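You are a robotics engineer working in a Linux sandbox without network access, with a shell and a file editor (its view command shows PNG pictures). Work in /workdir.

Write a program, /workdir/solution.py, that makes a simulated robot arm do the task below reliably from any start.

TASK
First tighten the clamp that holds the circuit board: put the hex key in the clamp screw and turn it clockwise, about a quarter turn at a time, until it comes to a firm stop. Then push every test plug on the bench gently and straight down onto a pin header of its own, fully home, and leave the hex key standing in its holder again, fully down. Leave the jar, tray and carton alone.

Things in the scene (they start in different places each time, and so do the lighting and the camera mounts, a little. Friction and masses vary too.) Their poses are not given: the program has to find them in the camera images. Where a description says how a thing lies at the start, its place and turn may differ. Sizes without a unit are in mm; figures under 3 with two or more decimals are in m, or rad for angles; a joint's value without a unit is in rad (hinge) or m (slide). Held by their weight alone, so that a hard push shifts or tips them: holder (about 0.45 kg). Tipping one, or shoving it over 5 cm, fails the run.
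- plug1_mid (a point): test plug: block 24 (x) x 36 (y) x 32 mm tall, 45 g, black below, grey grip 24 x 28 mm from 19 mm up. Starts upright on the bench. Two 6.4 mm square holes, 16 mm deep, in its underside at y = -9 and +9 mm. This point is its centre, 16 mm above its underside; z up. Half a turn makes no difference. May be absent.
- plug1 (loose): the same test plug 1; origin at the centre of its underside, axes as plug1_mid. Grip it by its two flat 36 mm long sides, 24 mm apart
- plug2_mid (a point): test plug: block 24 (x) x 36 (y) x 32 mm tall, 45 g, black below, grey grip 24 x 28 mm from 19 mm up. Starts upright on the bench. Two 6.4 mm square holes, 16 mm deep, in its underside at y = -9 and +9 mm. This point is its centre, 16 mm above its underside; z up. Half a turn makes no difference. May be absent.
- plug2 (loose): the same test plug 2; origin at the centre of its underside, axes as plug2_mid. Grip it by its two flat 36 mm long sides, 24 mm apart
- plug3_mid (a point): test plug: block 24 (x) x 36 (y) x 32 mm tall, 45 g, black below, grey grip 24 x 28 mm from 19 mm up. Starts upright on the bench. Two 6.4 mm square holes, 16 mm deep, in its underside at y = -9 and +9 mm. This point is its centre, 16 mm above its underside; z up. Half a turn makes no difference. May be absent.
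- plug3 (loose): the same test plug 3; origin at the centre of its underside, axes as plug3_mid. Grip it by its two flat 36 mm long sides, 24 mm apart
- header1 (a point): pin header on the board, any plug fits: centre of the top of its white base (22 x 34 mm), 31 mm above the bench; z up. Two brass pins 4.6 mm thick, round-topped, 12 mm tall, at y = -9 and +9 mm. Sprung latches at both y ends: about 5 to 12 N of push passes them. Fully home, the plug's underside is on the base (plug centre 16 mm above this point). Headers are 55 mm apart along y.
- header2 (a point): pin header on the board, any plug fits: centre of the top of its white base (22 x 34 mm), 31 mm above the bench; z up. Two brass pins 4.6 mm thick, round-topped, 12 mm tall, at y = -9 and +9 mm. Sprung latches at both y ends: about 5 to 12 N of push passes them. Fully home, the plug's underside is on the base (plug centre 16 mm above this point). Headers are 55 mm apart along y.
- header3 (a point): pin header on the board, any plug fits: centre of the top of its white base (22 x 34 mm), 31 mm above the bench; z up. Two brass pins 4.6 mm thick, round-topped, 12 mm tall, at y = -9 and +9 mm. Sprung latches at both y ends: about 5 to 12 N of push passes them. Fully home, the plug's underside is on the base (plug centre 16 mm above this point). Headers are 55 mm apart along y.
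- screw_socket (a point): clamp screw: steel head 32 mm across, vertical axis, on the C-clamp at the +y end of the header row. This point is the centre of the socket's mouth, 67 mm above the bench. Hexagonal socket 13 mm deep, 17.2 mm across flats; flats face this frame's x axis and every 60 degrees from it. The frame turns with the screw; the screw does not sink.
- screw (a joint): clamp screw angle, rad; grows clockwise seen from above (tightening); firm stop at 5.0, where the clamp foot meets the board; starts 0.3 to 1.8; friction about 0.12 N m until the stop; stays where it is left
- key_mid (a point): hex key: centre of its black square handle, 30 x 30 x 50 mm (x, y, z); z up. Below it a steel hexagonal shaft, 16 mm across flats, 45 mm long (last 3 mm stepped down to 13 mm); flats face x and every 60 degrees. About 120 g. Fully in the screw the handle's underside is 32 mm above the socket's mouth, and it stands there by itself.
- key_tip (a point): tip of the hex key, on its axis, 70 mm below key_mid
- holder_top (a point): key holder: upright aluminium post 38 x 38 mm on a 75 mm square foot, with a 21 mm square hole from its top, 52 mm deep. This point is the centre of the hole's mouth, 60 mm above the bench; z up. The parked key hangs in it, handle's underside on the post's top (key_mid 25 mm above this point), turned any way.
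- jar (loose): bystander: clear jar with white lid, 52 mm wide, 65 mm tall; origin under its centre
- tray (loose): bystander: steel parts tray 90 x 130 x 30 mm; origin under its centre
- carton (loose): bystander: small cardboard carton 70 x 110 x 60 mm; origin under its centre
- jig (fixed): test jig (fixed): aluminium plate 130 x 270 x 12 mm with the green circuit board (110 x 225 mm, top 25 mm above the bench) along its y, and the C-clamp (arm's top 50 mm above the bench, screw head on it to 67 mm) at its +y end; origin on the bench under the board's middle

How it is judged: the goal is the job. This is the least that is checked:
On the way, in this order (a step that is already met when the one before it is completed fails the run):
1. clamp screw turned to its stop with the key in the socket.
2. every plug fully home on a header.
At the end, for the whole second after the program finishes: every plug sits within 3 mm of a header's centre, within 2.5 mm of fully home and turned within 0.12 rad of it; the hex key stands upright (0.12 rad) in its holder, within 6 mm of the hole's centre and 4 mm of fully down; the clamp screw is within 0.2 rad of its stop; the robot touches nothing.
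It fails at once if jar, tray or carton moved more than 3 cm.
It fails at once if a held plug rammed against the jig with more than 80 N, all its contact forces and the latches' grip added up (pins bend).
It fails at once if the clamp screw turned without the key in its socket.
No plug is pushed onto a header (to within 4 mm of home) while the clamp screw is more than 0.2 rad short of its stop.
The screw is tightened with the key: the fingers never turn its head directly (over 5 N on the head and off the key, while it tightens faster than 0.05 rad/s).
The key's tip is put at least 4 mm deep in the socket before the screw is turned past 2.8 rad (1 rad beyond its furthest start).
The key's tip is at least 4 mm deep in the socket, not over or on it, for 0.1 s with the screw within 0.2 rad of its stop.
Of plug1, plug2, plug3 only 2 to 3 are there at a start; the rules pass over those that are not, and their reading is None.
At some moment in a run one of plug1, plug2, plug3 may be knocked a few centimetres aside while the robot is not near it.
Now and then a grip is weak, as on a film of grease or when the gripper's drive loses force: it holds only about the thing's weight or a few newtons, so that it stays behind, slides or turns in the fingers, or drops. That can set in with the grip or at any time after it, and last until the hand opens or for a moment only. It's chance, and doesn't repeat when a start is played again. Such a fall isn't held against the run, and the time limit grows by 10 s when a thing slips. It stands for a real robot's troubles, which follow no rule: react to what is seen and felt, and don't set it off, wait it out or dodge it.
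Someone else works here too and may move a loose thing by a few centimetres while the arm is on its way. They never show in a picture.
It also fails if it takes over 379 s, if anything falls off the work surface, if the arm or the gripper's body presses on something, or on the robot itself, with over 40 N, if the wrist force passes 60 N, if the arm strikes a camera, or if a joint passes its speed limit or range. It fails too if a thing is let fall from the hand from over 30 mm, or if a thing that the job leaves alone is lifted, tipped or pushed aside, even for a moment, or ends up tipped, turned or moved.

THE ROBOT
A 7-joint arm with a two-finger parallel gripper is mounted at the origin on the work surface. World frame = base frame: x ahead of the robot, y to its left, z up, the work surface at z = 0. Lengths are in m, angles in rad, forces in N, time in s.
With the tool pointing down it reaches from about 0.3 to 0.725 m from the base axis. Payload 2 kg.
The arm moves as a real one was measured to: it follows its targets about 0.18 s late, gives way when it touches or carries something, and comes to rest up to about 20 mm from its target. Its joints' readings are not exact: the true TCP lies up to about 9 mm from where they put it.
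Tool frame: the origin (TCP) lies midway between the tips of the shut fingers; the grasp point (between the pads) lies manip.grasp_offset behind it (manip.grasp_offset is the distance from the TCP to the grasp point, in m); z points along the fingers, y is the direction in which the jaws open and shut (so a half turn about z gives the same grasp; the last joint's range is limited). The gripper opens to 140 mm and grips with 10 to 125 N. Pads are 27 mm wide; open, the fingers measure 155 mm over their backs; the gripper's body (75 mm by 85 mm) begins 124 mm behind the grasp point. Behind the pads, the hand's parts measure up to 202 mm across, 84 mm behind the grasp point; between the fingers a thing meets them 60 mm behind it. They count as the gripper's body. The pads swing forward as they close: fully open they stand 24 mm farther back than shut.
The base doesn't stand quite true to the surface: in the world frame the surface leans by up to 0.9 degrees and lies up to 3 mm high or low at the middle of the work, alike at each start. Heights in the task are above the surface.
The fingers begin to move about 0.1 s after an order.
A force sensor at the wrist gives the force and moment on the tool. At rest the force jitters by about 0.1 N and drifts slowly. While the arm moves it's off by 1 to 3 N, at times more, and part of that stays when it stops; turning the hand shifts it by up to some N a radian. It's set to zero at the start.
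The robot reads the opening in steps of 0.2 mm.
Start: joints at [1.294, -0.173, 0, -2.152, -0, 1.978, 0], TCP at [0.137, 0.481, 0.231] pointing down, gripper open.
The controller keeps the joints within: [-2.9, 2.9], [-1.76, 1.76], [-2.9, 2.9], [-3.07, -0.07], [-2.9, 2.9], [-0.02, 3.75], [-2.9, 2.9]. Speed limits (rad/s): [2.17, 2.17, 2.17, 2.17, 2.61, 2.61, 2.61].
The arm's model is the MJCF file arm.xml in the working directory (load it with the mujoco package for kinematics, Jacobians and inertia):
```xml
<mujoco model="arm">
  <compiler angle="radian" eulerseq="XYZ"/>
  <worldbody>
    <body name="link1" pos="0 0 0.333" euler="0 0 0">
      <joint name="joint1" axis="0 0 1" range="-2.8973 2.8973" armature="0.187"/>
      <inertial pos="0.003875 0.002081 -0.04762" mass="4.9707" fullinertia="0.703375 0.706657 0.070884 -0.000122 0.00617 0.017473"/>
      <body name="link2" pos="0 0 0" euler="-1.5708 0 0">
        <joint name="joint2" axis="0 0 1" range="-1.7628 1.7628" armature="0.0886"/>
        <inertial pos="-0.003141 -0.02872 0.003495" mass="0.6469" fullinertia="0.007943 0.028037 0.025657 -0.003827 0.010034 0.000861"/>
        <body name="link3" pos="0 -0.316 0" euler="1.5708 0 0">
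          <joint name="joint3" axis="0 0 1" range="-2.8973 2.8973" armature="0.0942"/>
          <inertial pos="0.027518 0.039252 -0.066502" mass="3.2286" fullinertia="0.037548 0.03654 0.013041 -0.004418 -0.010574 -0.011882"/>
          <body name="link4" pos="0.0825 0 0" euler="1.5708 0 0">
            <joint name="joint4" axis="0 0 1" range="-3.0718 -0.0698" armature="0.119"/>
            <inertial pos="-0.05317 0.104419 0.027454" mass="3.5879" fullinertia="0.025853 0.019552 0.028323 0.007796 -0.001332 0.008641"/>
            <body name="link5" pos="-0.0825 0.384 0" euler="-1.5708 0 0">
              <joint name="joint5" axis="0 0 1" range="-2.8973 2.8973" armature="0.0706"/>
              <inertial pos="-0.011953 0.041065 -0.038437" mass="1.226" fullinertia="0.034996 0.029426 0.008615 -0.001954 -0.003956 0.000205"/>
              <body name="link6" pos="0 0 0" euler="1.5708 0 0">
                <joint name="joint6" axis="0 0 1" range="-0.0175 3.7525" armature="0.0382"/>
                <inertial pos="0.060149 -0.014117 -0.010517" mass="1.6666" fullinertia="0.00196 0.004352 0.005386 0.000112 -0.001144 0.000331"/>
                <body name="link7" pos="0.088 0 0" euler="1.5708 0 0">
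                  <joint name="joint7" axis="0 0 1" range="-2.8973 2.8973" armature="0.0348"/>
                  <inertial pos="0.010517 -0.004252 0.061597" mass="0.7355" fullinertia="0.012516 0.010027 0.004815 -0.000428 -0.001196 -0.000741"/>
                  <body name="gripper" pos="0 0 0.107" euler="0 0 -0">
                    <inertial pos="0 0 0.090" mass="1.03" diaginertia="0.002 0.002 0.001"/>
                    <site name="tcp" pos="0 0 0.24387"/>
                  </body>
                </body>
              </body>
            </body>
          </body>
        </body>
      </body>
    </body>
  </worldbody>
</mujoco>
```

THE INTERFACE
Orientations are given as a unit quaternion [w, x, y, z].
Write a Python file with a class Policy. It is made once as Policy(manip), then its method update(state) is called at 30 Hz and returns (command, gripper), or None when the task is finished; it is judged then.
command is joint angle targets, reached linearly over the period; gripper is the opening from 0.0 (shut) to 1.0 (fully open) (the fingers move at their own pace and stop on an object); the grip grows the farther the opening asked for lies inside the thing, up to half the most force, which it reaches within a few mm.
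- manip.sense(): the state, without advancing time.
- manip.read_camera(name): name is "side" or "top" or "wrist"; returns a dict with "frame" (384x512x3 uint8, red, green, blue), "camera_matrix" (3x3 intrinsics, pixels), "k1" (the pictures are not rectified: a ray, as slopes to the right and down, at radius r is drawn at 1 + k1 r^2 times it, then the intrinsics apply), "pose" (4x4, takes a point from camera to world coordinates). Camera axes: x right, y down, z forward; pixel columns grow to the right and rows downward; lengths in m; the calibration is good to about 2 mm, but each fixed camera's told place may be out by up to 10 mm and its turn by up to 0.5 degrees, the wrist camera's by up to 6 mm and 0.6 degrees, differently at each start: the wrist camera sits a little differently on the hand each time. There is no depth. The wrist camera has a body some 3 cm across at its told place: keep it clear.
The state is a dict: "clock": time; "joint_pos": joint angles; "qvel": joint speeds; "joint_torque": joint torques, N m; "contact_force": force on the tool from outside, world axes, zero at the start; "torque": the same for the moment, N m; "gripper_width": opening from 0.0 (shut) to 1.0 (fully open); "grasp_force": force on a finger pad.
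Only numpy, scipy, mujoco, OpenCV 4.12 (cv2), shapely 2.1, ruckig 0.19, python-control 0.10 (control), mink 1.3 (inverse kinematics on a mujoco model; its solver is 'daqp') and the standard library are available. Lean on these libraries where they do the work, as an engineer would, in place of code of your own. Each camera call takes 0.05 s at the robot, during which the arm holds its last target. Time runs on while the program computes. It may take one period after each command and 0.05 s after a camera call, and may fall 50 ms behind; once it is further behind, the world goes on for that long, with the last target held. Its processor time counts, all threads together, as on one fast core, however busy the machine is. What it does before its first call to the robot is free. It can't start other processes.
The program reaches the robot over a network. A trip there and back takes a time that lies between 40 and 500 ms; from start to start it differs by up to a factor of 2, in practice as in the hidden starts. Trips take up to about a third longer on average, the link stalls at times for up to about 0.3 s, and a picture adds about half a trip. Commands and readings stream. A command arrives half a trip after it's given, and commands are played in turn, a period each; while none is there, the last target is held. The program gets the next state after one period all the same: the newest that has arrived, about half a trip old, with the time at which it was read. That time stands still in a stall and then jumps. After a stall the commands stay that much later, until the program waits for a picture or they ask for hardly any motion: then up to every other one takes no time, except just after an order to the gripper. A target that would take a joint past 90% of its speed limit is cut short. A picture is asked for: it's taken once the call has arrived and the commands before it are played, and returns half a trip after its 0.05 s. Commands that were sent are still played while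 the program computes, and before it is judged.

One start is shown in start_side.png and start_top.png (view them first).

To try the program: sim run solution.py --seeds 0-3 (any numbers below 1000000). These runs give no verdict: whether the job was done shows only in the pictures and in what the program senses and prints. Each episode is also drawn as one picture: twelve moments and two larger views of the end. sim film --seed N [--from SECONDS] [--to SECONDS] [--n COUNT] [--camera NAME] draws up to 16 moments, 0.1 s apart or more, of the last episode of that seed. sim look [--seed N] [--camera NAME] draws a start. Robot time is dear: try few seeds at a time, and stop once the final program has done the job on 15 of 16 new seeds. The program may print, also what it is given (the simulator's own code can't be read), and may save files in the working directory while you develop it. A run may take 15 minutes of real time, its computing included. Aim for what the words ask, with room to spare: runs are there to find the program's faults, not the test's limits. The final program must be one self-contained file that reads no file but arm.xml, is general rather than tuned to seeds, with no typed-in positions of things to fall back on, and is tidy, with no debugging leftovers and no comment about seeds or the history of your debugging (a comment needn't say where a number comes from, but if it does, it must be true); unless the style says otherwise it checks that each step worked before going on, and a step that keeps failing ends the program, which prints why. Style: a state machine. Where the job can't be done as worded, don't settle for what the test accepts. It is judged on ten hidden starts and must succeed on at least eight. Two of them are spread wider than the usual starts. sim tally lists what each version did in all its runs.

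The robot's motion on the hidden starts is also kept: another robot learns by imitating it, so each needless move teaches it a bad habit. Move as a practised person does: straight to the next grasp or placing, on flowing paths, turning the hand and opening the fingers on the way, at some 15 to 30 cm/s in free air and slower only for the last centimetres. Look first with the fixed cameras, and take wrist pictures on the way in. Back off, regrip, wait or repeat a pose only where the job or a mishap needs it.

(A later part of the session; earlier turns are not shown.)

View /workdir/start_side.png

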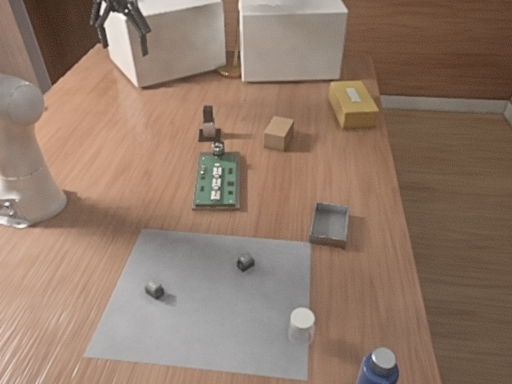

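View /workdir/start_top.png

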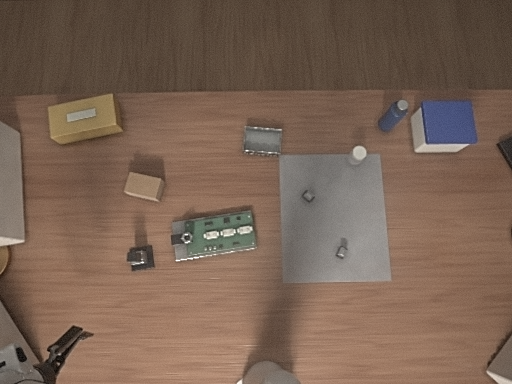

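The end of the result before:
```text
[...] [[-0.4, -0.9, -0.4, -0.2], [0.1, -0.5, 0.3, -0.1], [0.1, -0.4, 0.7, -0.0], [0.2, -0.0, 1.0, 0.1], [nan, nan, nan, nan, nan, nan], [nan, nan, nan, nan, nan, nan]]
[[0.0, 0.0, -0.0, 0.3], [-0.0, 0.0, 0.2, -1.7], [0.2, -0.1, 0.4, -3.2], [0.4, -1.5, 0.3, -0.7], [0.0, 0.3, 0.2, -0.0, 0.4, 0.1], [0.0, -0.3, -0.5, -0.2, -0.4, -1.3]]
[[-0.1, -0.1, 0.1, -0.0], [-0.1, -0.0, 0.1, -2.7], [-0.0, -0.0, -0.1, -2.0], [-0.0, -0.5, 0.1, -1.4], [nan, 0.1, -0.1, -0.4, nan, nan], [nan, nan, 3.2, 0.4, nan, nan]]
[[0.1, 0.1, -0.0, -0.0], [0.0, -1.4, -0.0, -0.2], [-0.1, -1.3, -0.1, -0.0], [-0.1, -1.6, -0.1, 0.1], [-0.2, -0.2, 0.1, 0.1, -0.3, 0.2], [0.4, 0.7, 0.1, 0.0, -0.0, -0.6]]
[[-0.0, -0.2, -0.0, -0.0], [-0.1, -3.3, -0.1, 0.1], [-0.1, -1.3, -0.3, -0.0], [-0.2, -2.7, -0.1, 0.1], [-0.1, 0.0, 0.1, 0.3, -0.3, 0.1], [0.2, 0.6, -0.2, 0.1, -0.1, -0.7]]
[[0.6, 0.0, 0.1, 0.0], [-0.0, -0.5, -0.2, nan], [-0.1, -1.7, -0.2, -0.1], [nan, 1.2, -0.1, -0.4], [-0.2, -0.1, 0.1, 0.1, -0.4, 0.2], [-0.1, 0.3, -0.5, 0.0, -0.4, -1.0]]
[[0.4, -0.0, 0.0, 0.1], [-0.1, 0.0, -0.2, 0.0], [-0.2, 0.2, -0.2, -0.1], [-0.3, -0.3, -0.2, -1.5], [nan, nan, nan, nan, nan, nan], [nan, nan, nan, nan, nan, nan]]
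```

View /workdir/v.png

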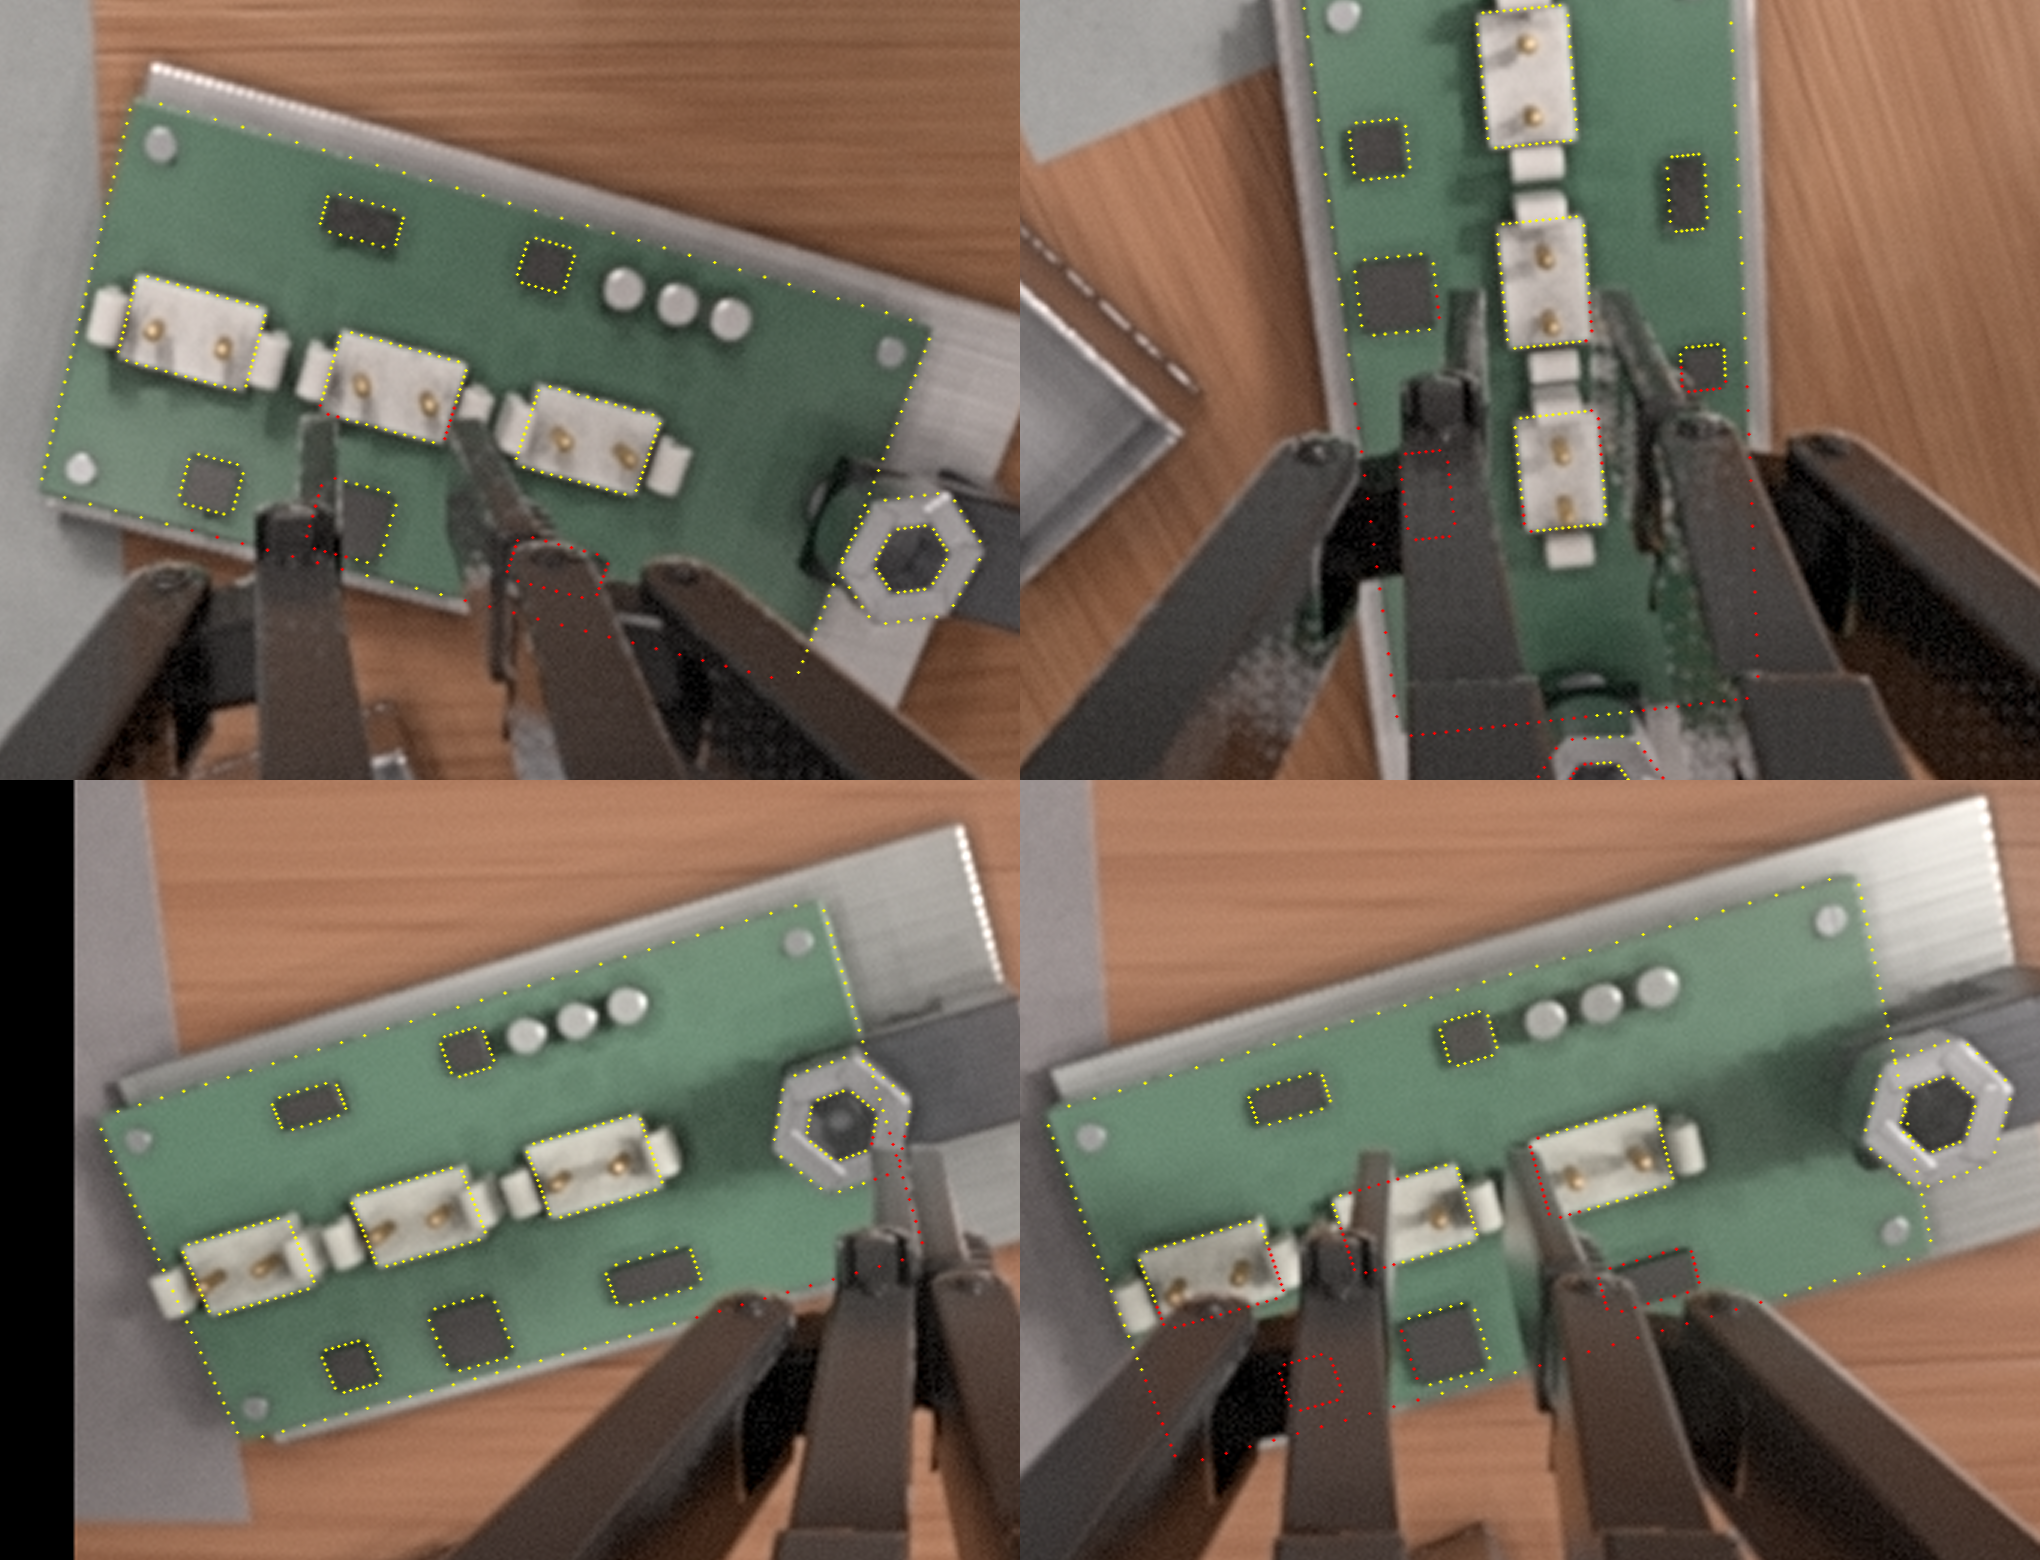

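```bash
cd /workdir; cat > dev/c3.py <<'E'
from dev.v import *
from dev.u import ortho
ims=[];i2=[]
for s in range(12,24):
    d=pickle.load(open(f'data/st{s:02d}.pkl','rb'))
    ims.append(np.vstack([ortho(d[c],.016,.2,.85,-.55,.6,.0023) for c in('top','side')]))
sheet(ims,4)
E
python -m dev.c3
```

View /workdir/v.png

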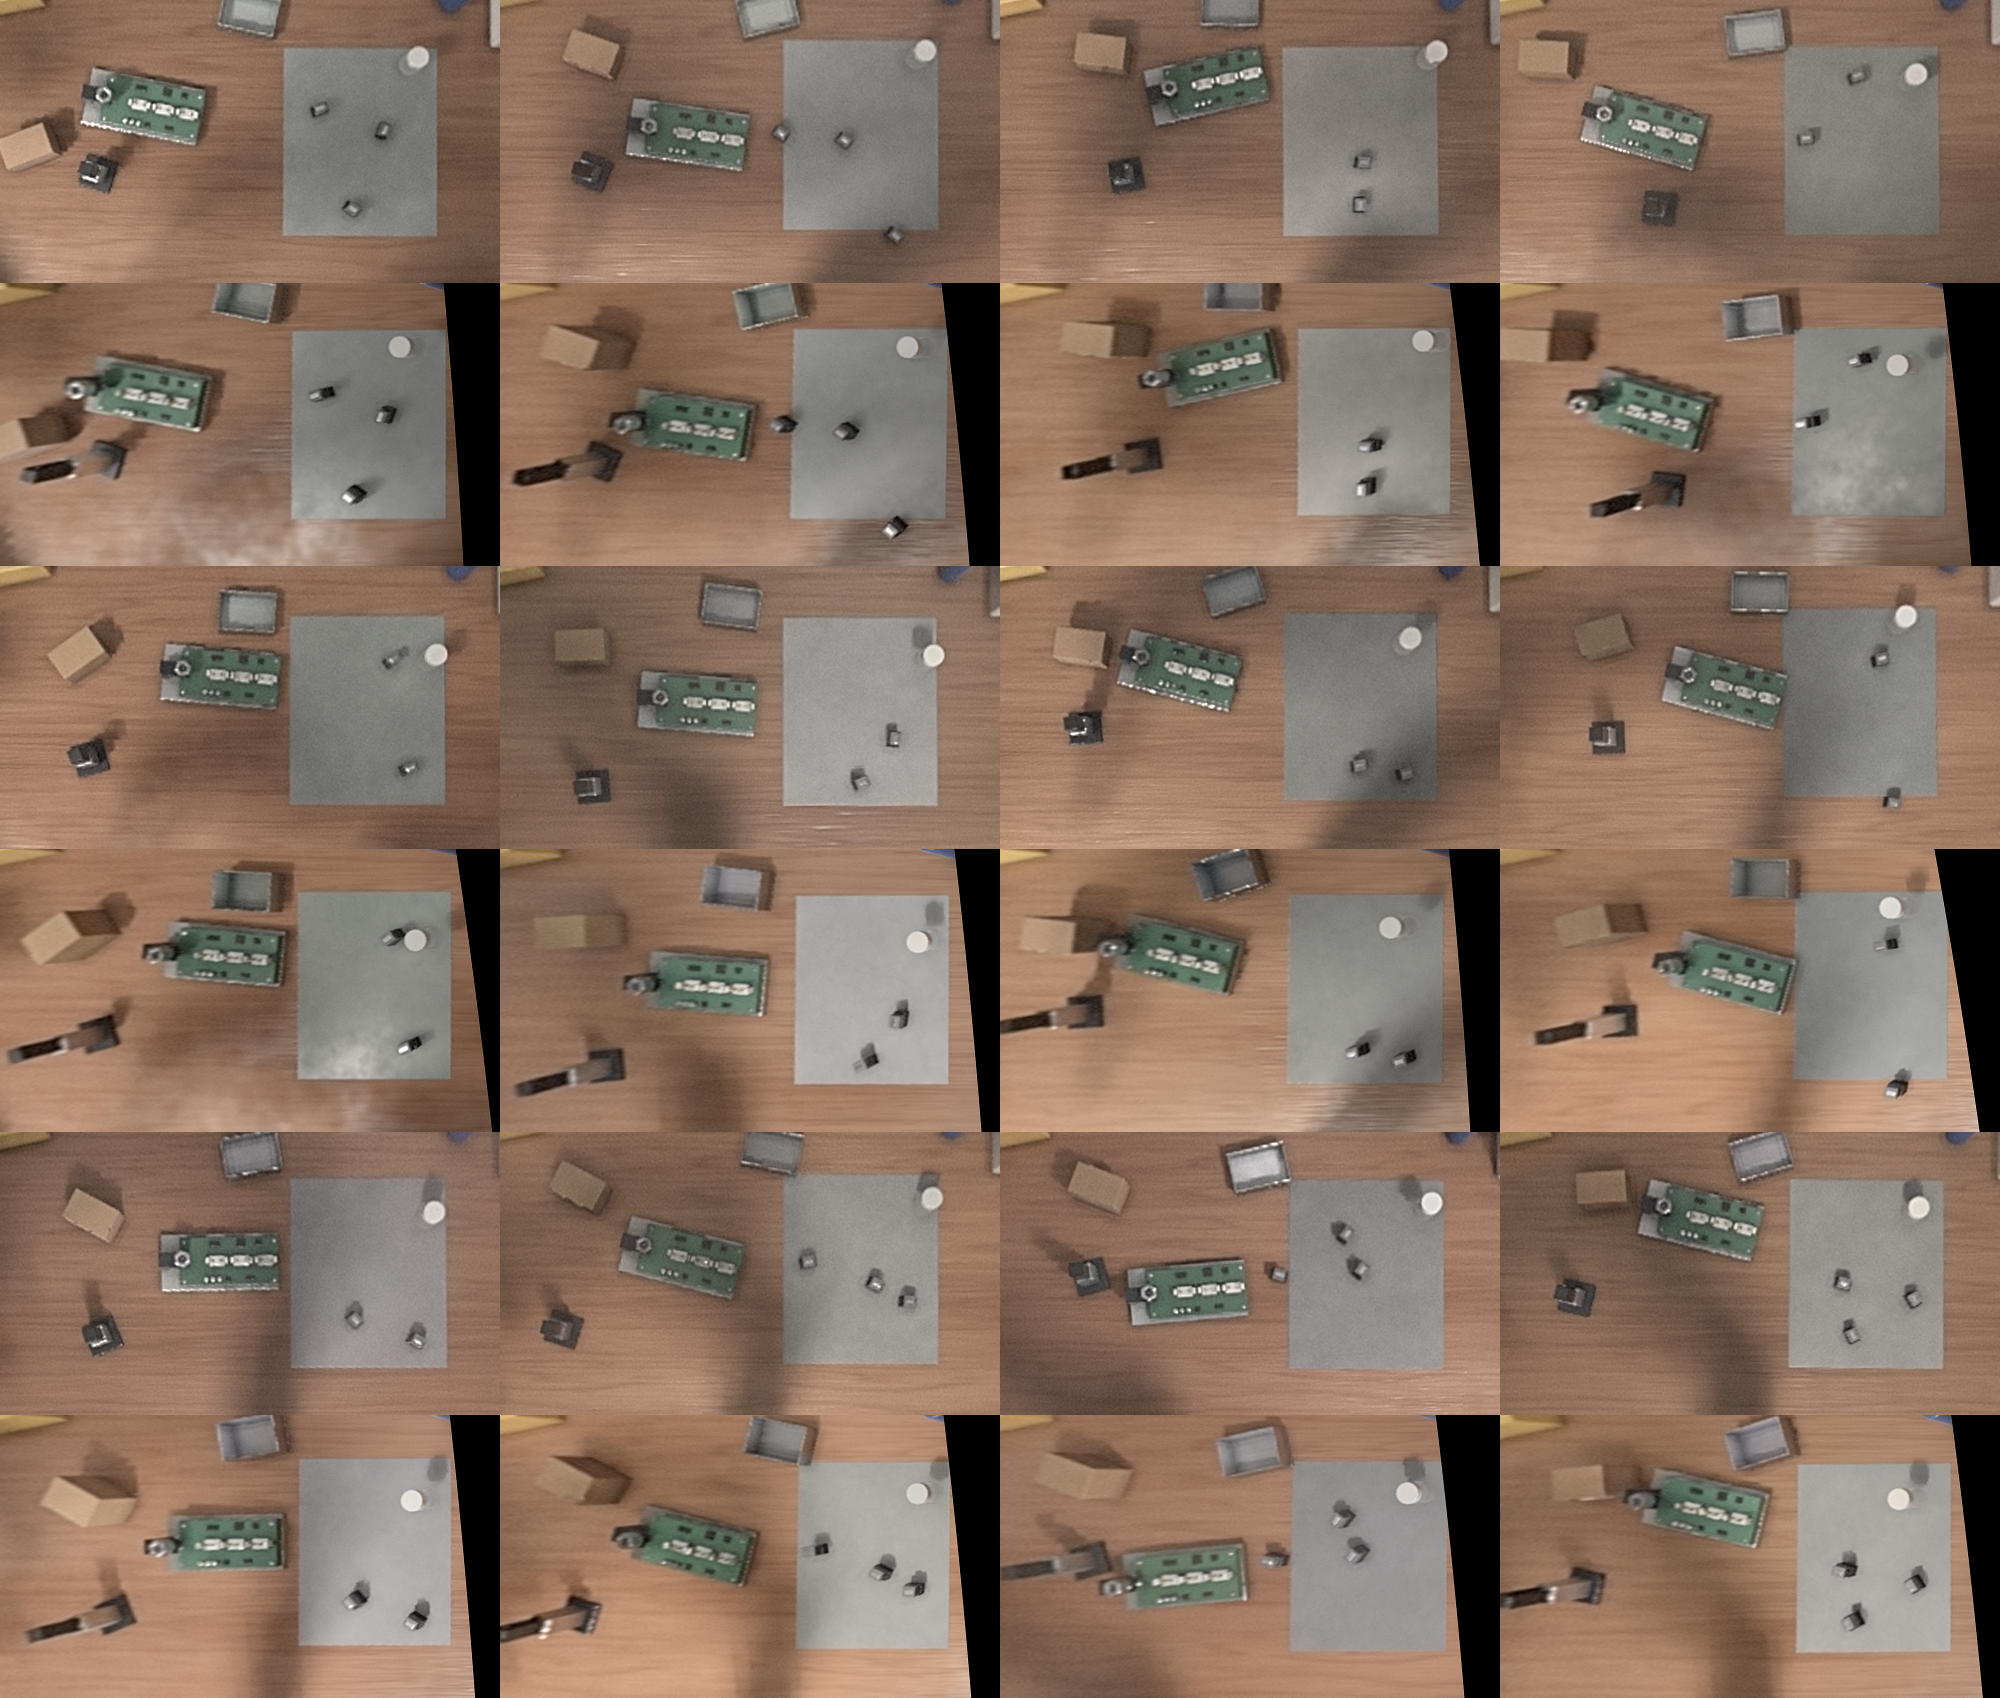

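```bash
cd /workdir; cat >> src/20_models.py <<'E'
HEADER_Y = (-82.5, -27.5, 27.5)         # mm along the board, the one farthest from the clamp first
SOCKET_AT = np.array([0, 102.5, 67]) * MM
CHIPS = ((10.0, 20.4, 28, -40.2, -47.3), (12.2, 12.9, 28, -42.1, 2.7), (14.7, 15.1, 27.5, 39.9, -67.2),
         (21.1, 21.2, 27.5, 39.8, -27.3), (13.2, 26.6, 27.7, 37.9, 32.3))

BOARD = Edges(outline(rectangle(110, 225, 25), GREEN), step=6, inset=3)
CHIP_TOPS = Edges([line for chip in CHIPS for line in outline(rectangle(*chip))], step=4, inset=2.5)
HEADER_BASES = [Edges(outline(rectangle(23, 34.6, 31, 0, y), BRIGHT)[::2], step=2.5, inset=2) for y in HEADER_Y]
SCREW_HEAD = Edges(outline(hexagon(16.8, 0), DARK) + outline(hexagon(32.4, 0), BRIGHT), step=2, inset=2)
HOLDER_FOOT = Edges(outline(rectangle(75, 75, 8)), step=4, inset=4)
HOLDER_TOP = Edges(outline(rectangle(38, 38, 60)) + outline(rectangle(21, 21, 60)), step=2.5, inset=2)
HANDLE_TOP = Edges(outline(rectangle(30, 30, 95)), step=2, inset=2.5)       # the key's origin is its tip


def box_lines(width, length, bottom, top, eye):
    """The top face of an upright box and, on the sides that face the eye, its foot line."""
    lines = outline(rectangle(width, length, top))
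    for start, end, kind in outline(rectangle(width, length, bottom)):
        middle = np.add(start, end)[:2] / 2
        if (eye[:2] - middle) @ middle > 0:
            lines.append((start, end, kind))
    return lines


def plug_edges(view, pose, step=2.0):
    """The edges of a plug that show from this view."""
    eye = apply(np.linalg.inv(pose), view.pose[:3, 3]) / MM
    lines = outline(rectangle(24, 28, 32))
    lines += [line for line in box_lines(24, 36, 0, 19, eye)[4:]]
    for end in (1, -1):
        if (eye[1] * end - 14) * 13 > -4 * (eye[2] - 32):
            lines.append(((12 * end, 18 * end, 19), (-12 * end, 18 * end, 19), ANY))
    return Edges(lines, step, inset=2)


E
cat > src/30_survey.py <<'E'
# ---------------------------------------------------------------- the fixed cameras

CELL = 0.002
GRID = np.stack(np.meshgrid(np.arange(0.15, 0.85, CELL), np.arange(-0.62, 0.70, CELL), indexing="ij"), -1)


def plan(view, z):
    """The picture redrawn on the bench's grid, true for things at height z."""
    return view.sample(view.project(np.dstack([GRID, np.full(GRID.shape[:2], z)]))).clip(1, 255)


def disc(diameter):
    return cv2.getStructuringElement(cv2.MORPH_ELLIPSE, (int(diameter / CELL) | 1,) * 2)


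def find_board(view):
    """Pose of the jig, from the green board and its row of white headers."""
    image = plan(view, 0.025)
    red, green, blue = cv2.split(cv2.GaussianBlur(image, (0, 0), 1))
    mask = np.uint8((green > 1.13 * red) & (green > 1.04 * blue))
    mask = cv2.morphologyEx(cv2.morphologyEx(mask, cv2.MORPH_OPEN, disc(0.008)), cv2.MORPH_CLOSE, disc(0.04))
    count, labels, stats, _ = cv2.connectedComponentsWithStats(mask)
    if count < 2:
        return None
    points = GRID[labels == 1 + stats[1:, cv2.CC_STAT_AREA].argmax()]
    centre, size, angle = cv2.minAreaRect(np.float32(points))
    if abs(min(size) - 0.110) > 0.02 or abs(max(size) - 0.225) > 0.03:
        return None
    yaw = np.radians(angle) + (np.pi / 2 if size[0] > size[1] else 0)
    row = MM * np.array([[(x, y + dy, 31) for y in HEADER_Y for dy in range(-15, 16, 3)] for x in (-5, 0, 5)])
    return max((frame((*centre, 0), wrap(yaw + turn)) for turn in (0, np.pi)),
               key=lambda pose: np.log(view.sample(view.project(apply(pose, row)))[..., 0].clip(1)).sum())


def clear_bench(jig):
    """Grid cells within the arm's reach and off the jig."""
    local = (GRID - jig[:2, 3]) @ jig[:2, :2]
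    on_jig = (abs(local[..., 0]) < 0.075) & (abs(local[..., 1] - 0.016) < 0.148)
    return ~on_jig & (abs(np.linalg.norm(GRID, axis=-1) - 0.52) < 0.25)


def peaks(score, spacing, floor):
    """Grid cells of the local maxima above the floor, the highest first."""
    cells = np.argwhere((score >= cv2.dilate(score, disc(2 * spacing))) & (score > floor))
    return sorted(map(tuple, cells), key=lambda cell: -score[cell])


def match(view, edges_at, position, yaws, radius, height):
    """Best upright pose near a position for a model, and its score; edges_at(pose) gives the model."""
    best = 0, None
    for yaw in yaws:
        pose = frame(position, yaw)
        score, _, shift = view.search([edges_at(pose)], [[pose]], radius)[0]
        if score > best[0]:
            pixel = view.project(np.add(position, (0, 0, height))) + shift
            best = score, frame(view.locate(pixel, position[2] + height) - (0, 0, height), yaw)
    return best


def find_holder(top, jig):
    """Place of the holder: a patch as large as its foot, darker and greyer than all around it."""
    image = plan(top, 0.008)
    red = np.log(image[..., 0])
    dark = cv2.morphologyEx(cv2.medianBlur(red, 5), cv2.MORPH_BLACKHAT, np.ones((57, 57), np.uint8))
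    grey = image[..., 0] < 1.25 * image[..., 2]
    score = cv2.blur(np.minimum(dark, 0.7) * grey * clear_bench(jig), (35, 35)).astype(np.float32)
    return [(score[c],GRID[c]) for c in peaks(score, 0.06, 0.1)]


def find_plugs(top, side, jig, holder):
    """Places of the plugs: small dark spots, standing alone, that both cameras see."""
    spots = []
    for view, z in ((top, 0.016), (side, 0.008)):
        red = np.log(cv2.GaussianBlur(plan(view, z)[..., 0], (0, 0), 1))
        spots.append(cv2.morphologyEx(red, cv2.MORPH_BLACKHAT, np.ones((31, 31), np.uint8)))
    above, aside = (cv2.GaussianBlur(s, (0, 0), 0.008 / CELL) for s in spots)
    free = clear_bench(jig) & (np.linalg.norm(GRID - holder, axis=-1) > 0.07)
    aside = cv2.dilate(aside, disc(0.04))
    out=[]
    for c in peaks(above*free, 0.025, 0.15):
        if aside[c]<.1: continue
        n,lab,st,_=cv2.connectedComponentsWithStats(np.uint8(spots[0]>above[c]*.55)*np.uint8(free))
        l=np.unique(lab[max(c[0]-4,0):c[0]+5,max(c[1]-4,0):c[1]+5]); l=l[l>0]
        size=st[l,2:4].max()*CELL if len(l) else 0
        e=[match(v,lambda p:plug_edges(v,p,5),(*GRID[c],0),np.arange(12)*np.pi/12,r,.016) for v,r in((top,6),(side,10))]
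        out.append((*GRID[c],above[c],aside[c],size,e[0][0],e[1][0],heading(e[0][1]),heading(e[1][1])))
    return np.array(out)
E
cat > dev/c4.py <<'E'
from dev.v import *
exec(open('src/30_survey.py').read())
for s in range(24):
    d=pickle.load(open(f'data/st{s:02d}.pkl','rb')); top,side=(View(d[c],d[c]['pose']) for c in('top','side'))
    t=time.time(); J=find_board(top); J2=find_board(side); H=find_holder(top,J); t1=time.time()-t
    print(s,J[:2,3],round(heading(J),2),None if J2 is None else (J2[:2,3]-J[:2,3])*1e3,[(round(float(a),2),b) for a,b in H[:2]],round(t1,2))
    P=find_plugs(top,side,J,H[0][1]); print(P[np.argsort(-P[:,5]-P[:,6])][:5])
E
python -m dev.c4
```

```text
0 [0.64 0.05] -0.3 [-7.51 -9.35] [(0.42, array([0.4 , 0.47])), (0.24, array([ 0.66, -0.29]))] 0.14
[[ 0.31 -0.36  0.63  1.12  0.05  0.49  0.52  0.    0.  ]
 [ 0.67 -0.27  0.44  0.98  0.07  0.52  0.39  0.79  1.57]
 [ 0.7   0.2   0.38  0.67  0.08  0.37  0.41  1.31  1.57]
 [ 0.59  0.12  0.21  0.58  0.18  0.34  0.35  1.57  1.31]
 [ 0.77 -0.06  0.3   0.29  0.14  0.29  0.33  2.09  2.09]]
1 [0.61 0.06] 0.26 None [(0.58, array([0.47, 0.37])), (0.25, array([ 0.62, -0.11]))] 0.12
[[ 0.59 -0.11  0.44  0.64  0.11  0.39  0.6   1.05  1.31]
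 [ 0.57  0.22  0.27  0.54  0.02  0.39  0.6   0.26  0.52]
 [ 0.74  0.05  0.36  0.7   0.13  0.37  0.56  1.83  2.09]
 [ 0.77 -0.03  0.34  0.46  0.13  0.33  0.42  0.52  2.09]
 [ 0.68 -0.06  0.36  0.93  0.11  0.28  0.47  1.57  1.83]]
2 [0.6 0.1] -0.24 [5.12 7.47] [(0.51, array([0.46, 0.33])), (0.51, array([0.47, 0.33]))] 0.12
[[ 0.65  0.26  0.39  0.82  0.01  0.52  0.43  0.    0.  ]
 [ 0.53 -0.33  0.48  1.09  0.07  0.46  0.43  2.36  2.36]
 [ 0.4  -0.23  0.44  1.22  0.07  0.37  0.43  0.52  0.52]
 [ 0.64  0.3   0.23  0.61  0.18  0.3   0.42  1.57  1.57]
 [ 0.54  0.18  0.17  0.4   0.07  0.35  0.3   1.31  1.31]]
3 [0.64 0.03] 0.05 [ 4.93 -5.53] [(0.47, array([0.48, 0.25])), (0.18, array([ 0.57, -0.18]))] 0.12
[[ 0.63  0.19  0.24  0.49  0.03  0.5   0.47  0.    0.  ]
 [ 0.46 -0.05  0.38  1.08  0.11  0.46  0.37  0.    1.83]
 [ 0.68  0.36  0.47  0.37  0.04  0.36  0.4   2.09  1.83]
 [ 0.55 -0.17  0.4   0.89  0.03  0.35  0.32  0.52  0.52]
 [ 0.72 -0.06  0.23  0.34  0.15  0.27  0.31  1.31  0.  ]]
4 [0.53 0.09] -0.25 [  1.72 -12.17] [(0.49, array([0.38, 0.41])), (0.22, array([ 0.48, -0.34]))] 0.1
[[ 0.57  0.25  0.36  0.69  0.    0.52  0.4   2.88  2.36]
 [ 0.5  -0.22  0.42  0.65  0.14  0.49  0.38  0.    0.  ]
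 [ 0.57 -0.25  0.31  0.69  0.14  0.36  0.48  0.    1.31]
 [ 0.61  0.24  0.37  0.12  0.05  0.32  0.34  2.62  1.83]
 [ 0.47 -0.32  0.56  0.4   0.06  0.39  0.27  0.    0.26]]
5 [0.66 0.1 ] -0.14 [0.26 3.23] [(0.57, array([0.38, 0.35])), (0.19, array([ 0.47, -0.22]))] 0.12
[[ 0.47 -0.2   0.44  1.13  0.05  0.33  0.46  0.    0.  ]
 [ 0.47 -0.07  0.35  1.15  0.06  0.32  0.46  2.62  1.31]
 [ 0.68  0.28  0.68  0.41  0.09  0.28  0.45  0.    0.26]
 [ 0.48 -0.24  0.23  1.22  0.07  0.31  0.42  0.    0.  ]
 [ 0.77  0.05  0.36  0.51  0.08  0.25  0.34  1.57  1.83]]
6 [0.64 0.01] -0.06 [10.7   3.22] [(0.44, array([0.5 , 0.45])), (0.44, array([0.5 , 0.45]))] 0.11
[[ 0.55 -0.19  0.46  0.91  0.06  0.46  0.51  2.09  2.09]
 [ 0.44 -0.34  0.6   0.86  0.05  0.41  0.42  0.26  0.  ]
 [ 0.66  0.18  0.46  0.74  0.1   0.32  0.45  1.57  1.57]
 [ 0.71 -0.02  0.24  0.2   0.02  0.29  0.35  1.57  0.  ]
 [ 0.55  0.51  0.2   0.76  0.05  0.08  0.48  1.05  1.57]]
7 [0.59 0.17] -0.17 [-5.51 -3.31] [(0.49, array([0.45, 0.26])), (0.23, array([ 0.35, -0.35]))] 0.11
[[ 0.34 -0.33  0.59  1.12  0.06  0.49  0.42  0.26  0.26]
 [ 0.62 -0.06  0.37  0.95  0.07  0.45  0.44  0.26  0.52]
 [ 0.65 -0.08  0.32  0.94  0.07  0.44  0.38  0.26  0.52]
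 [ 0.64  0.33  0.49  0.49  0.08  0.4   0.39  1.57  1.57]
 [ 0.73 -0.04  0.37  0.43  0.16  0.27  0.28  2.62  1.05]]
8 [0.5  0.12] 0.16 [ 1.04 -8.57] [(0.5, array([0.39, 0.35])), (0.22, array([ 0.58, -0.18]))] 0.11
[[ 0.48  0.28  0.37  0.49  0.    0.56  0.38  0.26  1.83]
 [ 0.56 -0.17  0.44  0.65  0.07  0.47  0.36  0.79  2.36]
 [ 0.59 -0.18  0.45  0.8   0.07  0.46  0.37  0.79  2.36]
 [ 0.49 -0.21  0.5   0.79  0.07  0.48  0.34  0.52  0.52]
 [ 0.53 -0.01  0.18  0.5   0.09  0.19  0.47  1.57  1.83]]
9 [ 0.49 -0.01] 0.16 [-14.92  -7.45] [(0.45, array([0.49, 0.33])), (0.21, array([ 0.46, -0.27]))] 0.11
[[ 0.49 -0.19  0.24  0.87  0.07  0.55  0.46  2.09  1.83]
 [ 0.47  0.16  0.3   0.39  0.    0.53  0.48  1.83  1.83]
 [ 0.46 -0.25  0.46  0.59  0.05  0.52  0.43  0.    2.88]
 [ 0.65 -0.16  0.38  0.72  0.06  0.41  0.44  1.31  1.57]
 [ 0.52 -0.2   0.41  0.69  0.06  0.53  0.29  2.09  0.  ]]
10 [0.52 0.17] -0.21 None [(0.46, array([0.4 , 0.33])), (0.17, array([0.73, 0.05]))] 0.11
[[ 0.43 -0.09  0.42  0.67  0.06  0.37  0.47  0.    1.83]
 [ 0.55 -0.11  0.31  0.47  0.07  0.39  0.35  1.83  1.83]
 [ 0.51 -0.2   0.39  0.45  0.06  0.46  0.25  0.    2.88]
 [ 0.59 -0.1   0.27  0.45  0.07  0.31  0.34  0.    1.57]
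 [ 0.46  0.23  0.15  0.7   0.02  0.27  0.34  2.36  1.31]]
11 [0.52 0.16] -0.27 None [(0.46, array([0.47, 0.42])), (0.23, array([ 0.54, -0.24]))] 0.13
[[ 0.56  0.32  0.35  0.6   0.01  0.53  0.4   1.31  1.05]
 [ 0.53 -0.22  0.48  0.51  0.05  0.36  0.41  1.05  1.05]
 [ 0.34 -0.23  0.33  0.66  0.06  0.4   0.36  0.79  0.52]
 [ 0.56  0.05  0.42  0.53  0.04  0.35  0.34  0.    1.31]
 [ 0.77 -0.04  0.34  0.5   0.17  0.24  0.33  0.52  2.36]]
12 [0.6  0.25] -0.2 [-6.44 -5.02] [(0.54, array([0.45, 0.38])), (0.22, array([ 0.55, -0.29]))] 0.11
[[ 0.64  0.41  0.44  0.93  0.03  0.52  0.46  1.31  1.57]
 [ 0.38 -0.2   0.41  1.25  0.06  0.41  0.52  2.62  2.62]
 [ 0.59 -0.12  0.42  0.95  0.05  0.42  0.42  0.52  0.26]
 [ 0.54 -0.27  0.57  0.95  0.05  0.39  0.39  1.31  1.31]
 [ 0.61  0.11  0.39  0.71  0.11  0.31  0.4   0.    2.88]]
13 [0.54 0.15] -0.16 [-15.76  -2.43] [(0.47, array([0.46, 0.39])), (0.2, array([ 0.53, -0.19]))] 0.1
[[ 0.56  0.31  0.46  0.69  0.11  0.39  0.39  1.57  1.83]
 [ 0.53 -0.18  0.3   0.88  0.06  0.4   0.37  2.36  0.79]
 [ 0.32 -0.29  0.43  0.99  0.06  0.43  0.27  2.62  0.79]
 [ 0.17  0.7   0.18  0.12  0.09  0.28  0.41  0.52  2.62]
 [ 0.56 -0.05  0.28  0.74  0.08  0.41  0.28  2.36  0.52]]
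14 [0.66 0.11] 0.21 [  2.16 -29.03] [(0.52, array([0.45, 0.31])), (0.14, array([ 0.39, -0.23]))] 0.1
[[ 0.4  -0.23  0.38  1.14  0.06  0.54  0.55  1.57  1.57]
 [ 0.48 -0.22  0.41  0.49  0.05  0.39  0.37  2.88  2.88]
 [ 0.63  0.27  0.34  0.46  0.08  0.34  0.38  0.26  0.52]
 [ 0.69 -0.02  0.29  0.79  0.05  0.22  0.46  2.62  0.26]
 [ 0.56  0.21  0.26  0.19  0.11  0.38  0.22  0.26  0.26]]
15 [0.55 0.25] -0.28 [ 5.71 -4.67] [(0.44, array([0.37, 0.23])), (0.19, array([ 0.69, -0.23]))] 0.11
[[ 0.6   0.41  0.52  1.1   0.03  0.59  0.45  1.31  0.26]
 [ 0.53 -0.09  0.27  0.85  0.07  0.39  0.48  0.26  0.26]
 [ 0.54 -0.12  0.32  1.27  0.06  0.33  0.46  1.83  0.26]
 [ 0.69 -0.24  0.25  1.23  0.06  0.37  0.42  0.26  0.26]
 [ 0.67 -0.2   0.35  0.81  0.06  0.4   0.38  0.26  0.26]]
16 [0.6  0.07] -0.1 [14.37 -1.04] [(0.5, array([0.41, 0.4 ])), (0.22, array([ 0.65, -0.32]))] 0.1
[[ 0.62  0.24  0.42  1.11  0.    0.48  0.49  0.    1.57]
 [ 0.38 -0.32  0.44  0.7   0.06  0.37  0.46  0.26  0.26]
 [ 0.62 -0.29  0.39  0.59  0.04  0.34  0.39  0.52  0.79]
 [ 0.65 -0.32  0.27  1.12  0.07  0.3   0.36  0.52  0.52]
 [ 0.67  0.35  0.63  0.46  0.06  0.33  0.29  2.09  1.57]]
17 [0.53 0.12] -0.08 [  7.92 -12.06] [(0.44, array([0.34, 0.39])), (0.44, array([0.34, 0.39]))] 0.12
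[[ 0.47 -0.3   0.51  0.91  0.06  0.52  0.48  1.57  1.31]
 [ 0.37 -0.22  0.58  0.83  0.05  0.48  0.43  0.26  0.52]
 [ 0.55  0.29  0.35  0.61  0.05  0.4   0.42  0.    2.36]
 [ 0.72  0.03  0.3   0.44  0.14  0.27  0.33  0.    1.57]
 [ 0.6   0.08  0.23  0.2   0.01  0.29  0.31  1.57  2.88]]
18 [0.61 0.17] -0.25 [-0.62  8.06] [(0.54, array([0.48, 0.41])), (0.33, array([ 0.37, -0.33]))] 0.11
[[ 0.41 -0.23  0.39  1.14  0.06  0.5   0.42  0.26  2.09]
 [ 0.37 -0.31  0.56  1.05  0.05  0.3   0.44  0.    0.26]
 [ 0.15  0.7   0.46  0.15  0.18  0.26  0.44  0.79  1.05]
 [ 0.66  0.35  0.5   0.62  0.08  0.27  0.39  0.    0.  ]
 [ 0.56  0.04  0.17  0.44  0.01  0.31  0.34  2.88  2.88]]
19 [0.56 0.06] -0.27 [-0.49 -9.93] [(0.34, array([0.45, 0.35])), (0.34, array([0.45, 0.36]))] 0.1
[[ 0.31 -0.29  0.52  1.02  0.05  0.44  0.51  1.57  0.  ]
 [ 0.61  0.22  0.44  0.75  0.07  0.45  0.4   1.31  1.57]
 [ 0.63 -0.26  0.55  0.39  0.05  0.45  0.33  0.26  0.26]
 [ 0.53  0.2   0.18  0.29  0.23  0.41  0.24  2.88  1.31]
 [ 0.52  0.36  0.23  0.25  0.05  0.25  0.31  0.    1.83]]
20 [0.55 0.08] 0.02 [ 4.3  -7.62] [(0.49, array([0.38, 0.37])), (0.2, array([ 0.38, -0.35]))] 0.11
[[ 0.56  0.24  0.29  0.58  0.01  0.48  0.46  0.    1.57]
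 [ 0.39 -0.35  0.43  1.23  0.05  0.44  0.49  2.62  2.62]
 [ 0.44 -0.21  0.38  1.12  0.07  0.44  0.49  2.09  2.36]
 [ 0.57 -0.06  0.19  0.62  0.06  0.25  0.43  1.05  0.  ]
 [ 0.69  0.34  0.41  0.25  0.04  0.31  0.34  2.62  1.83]]
21 [0.56 0.16] -0.25 [ -8.69 -21.85] [(0.33, array([0.39, 0.46])), (0.33, array([0.4 , 0.46]))] 0.12
[[ 0.46 -0.32  0.6   0.61  0.05  0.4   0.44  0.    2.88]
 [ 0.51 -0.25  0.5   0.79  0.06  0.51  0.31  2.62  2.62]
 [ 0.55 -0.09  0.37  0.39  0.05  0.41  0.41  0.    0.26]
 [ 0.6   0.32  0.36  0.72  0.04  0.39  0.39  1.31  1.57]
 [ 0.52  0.32  0.16  0.15  0.06  0.35  0.35  2.88  0.26]]
22 [0.48 0.15] 0.09 [-4.25  5.83] [(0.5, array([0.52, 0.4 ])), (0.23, array([ 0.54, -0.23]))] 0.11
[[ 0.55 -0.21  0.59  0.65  0.06  0.48  0.4   0.79  2.36]
 [ 0.53 -0.02  0.55  0.59  0.06  0.46  0.42  2.88  2.88]
 [ 0.63 -0.18  0.55  0.61  0.06  0.42  0.44  0.79  2.36]
 [ 0.49  0.32  0.46  0.59  0.06  0.37  0.36  0.26  2.88]
 [ 0.76  0.08  0.41  0.34  0.15  0.44  0.19  1.83  1.83]]
23 [0.64 0.12] -0.24 [-10.65  -6.62] [(0.47, array([0.47, 0.43])), (0.2, array([ 0.47, -0.35]))] 0.11
[[ 0.48 -0.34  0.55  1.02  0.06  0.54  0.41  2.09  2.09]
 [ 0.52 -0.18  0.49  0.99  0.05  0.53  0.36  0.    2.62]
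 [ 0.4  -0.2   0.62  1.03  0.06  0.48  0.34  0.52  0.52]
 [ 0.6   0.27  0.2   0.38  0.08  0.43  0.31  2.88  1.57]
 [ 0.69  0.28  0.59  0.61  0.05  0.33  0.33  1.31  0.52]]
```

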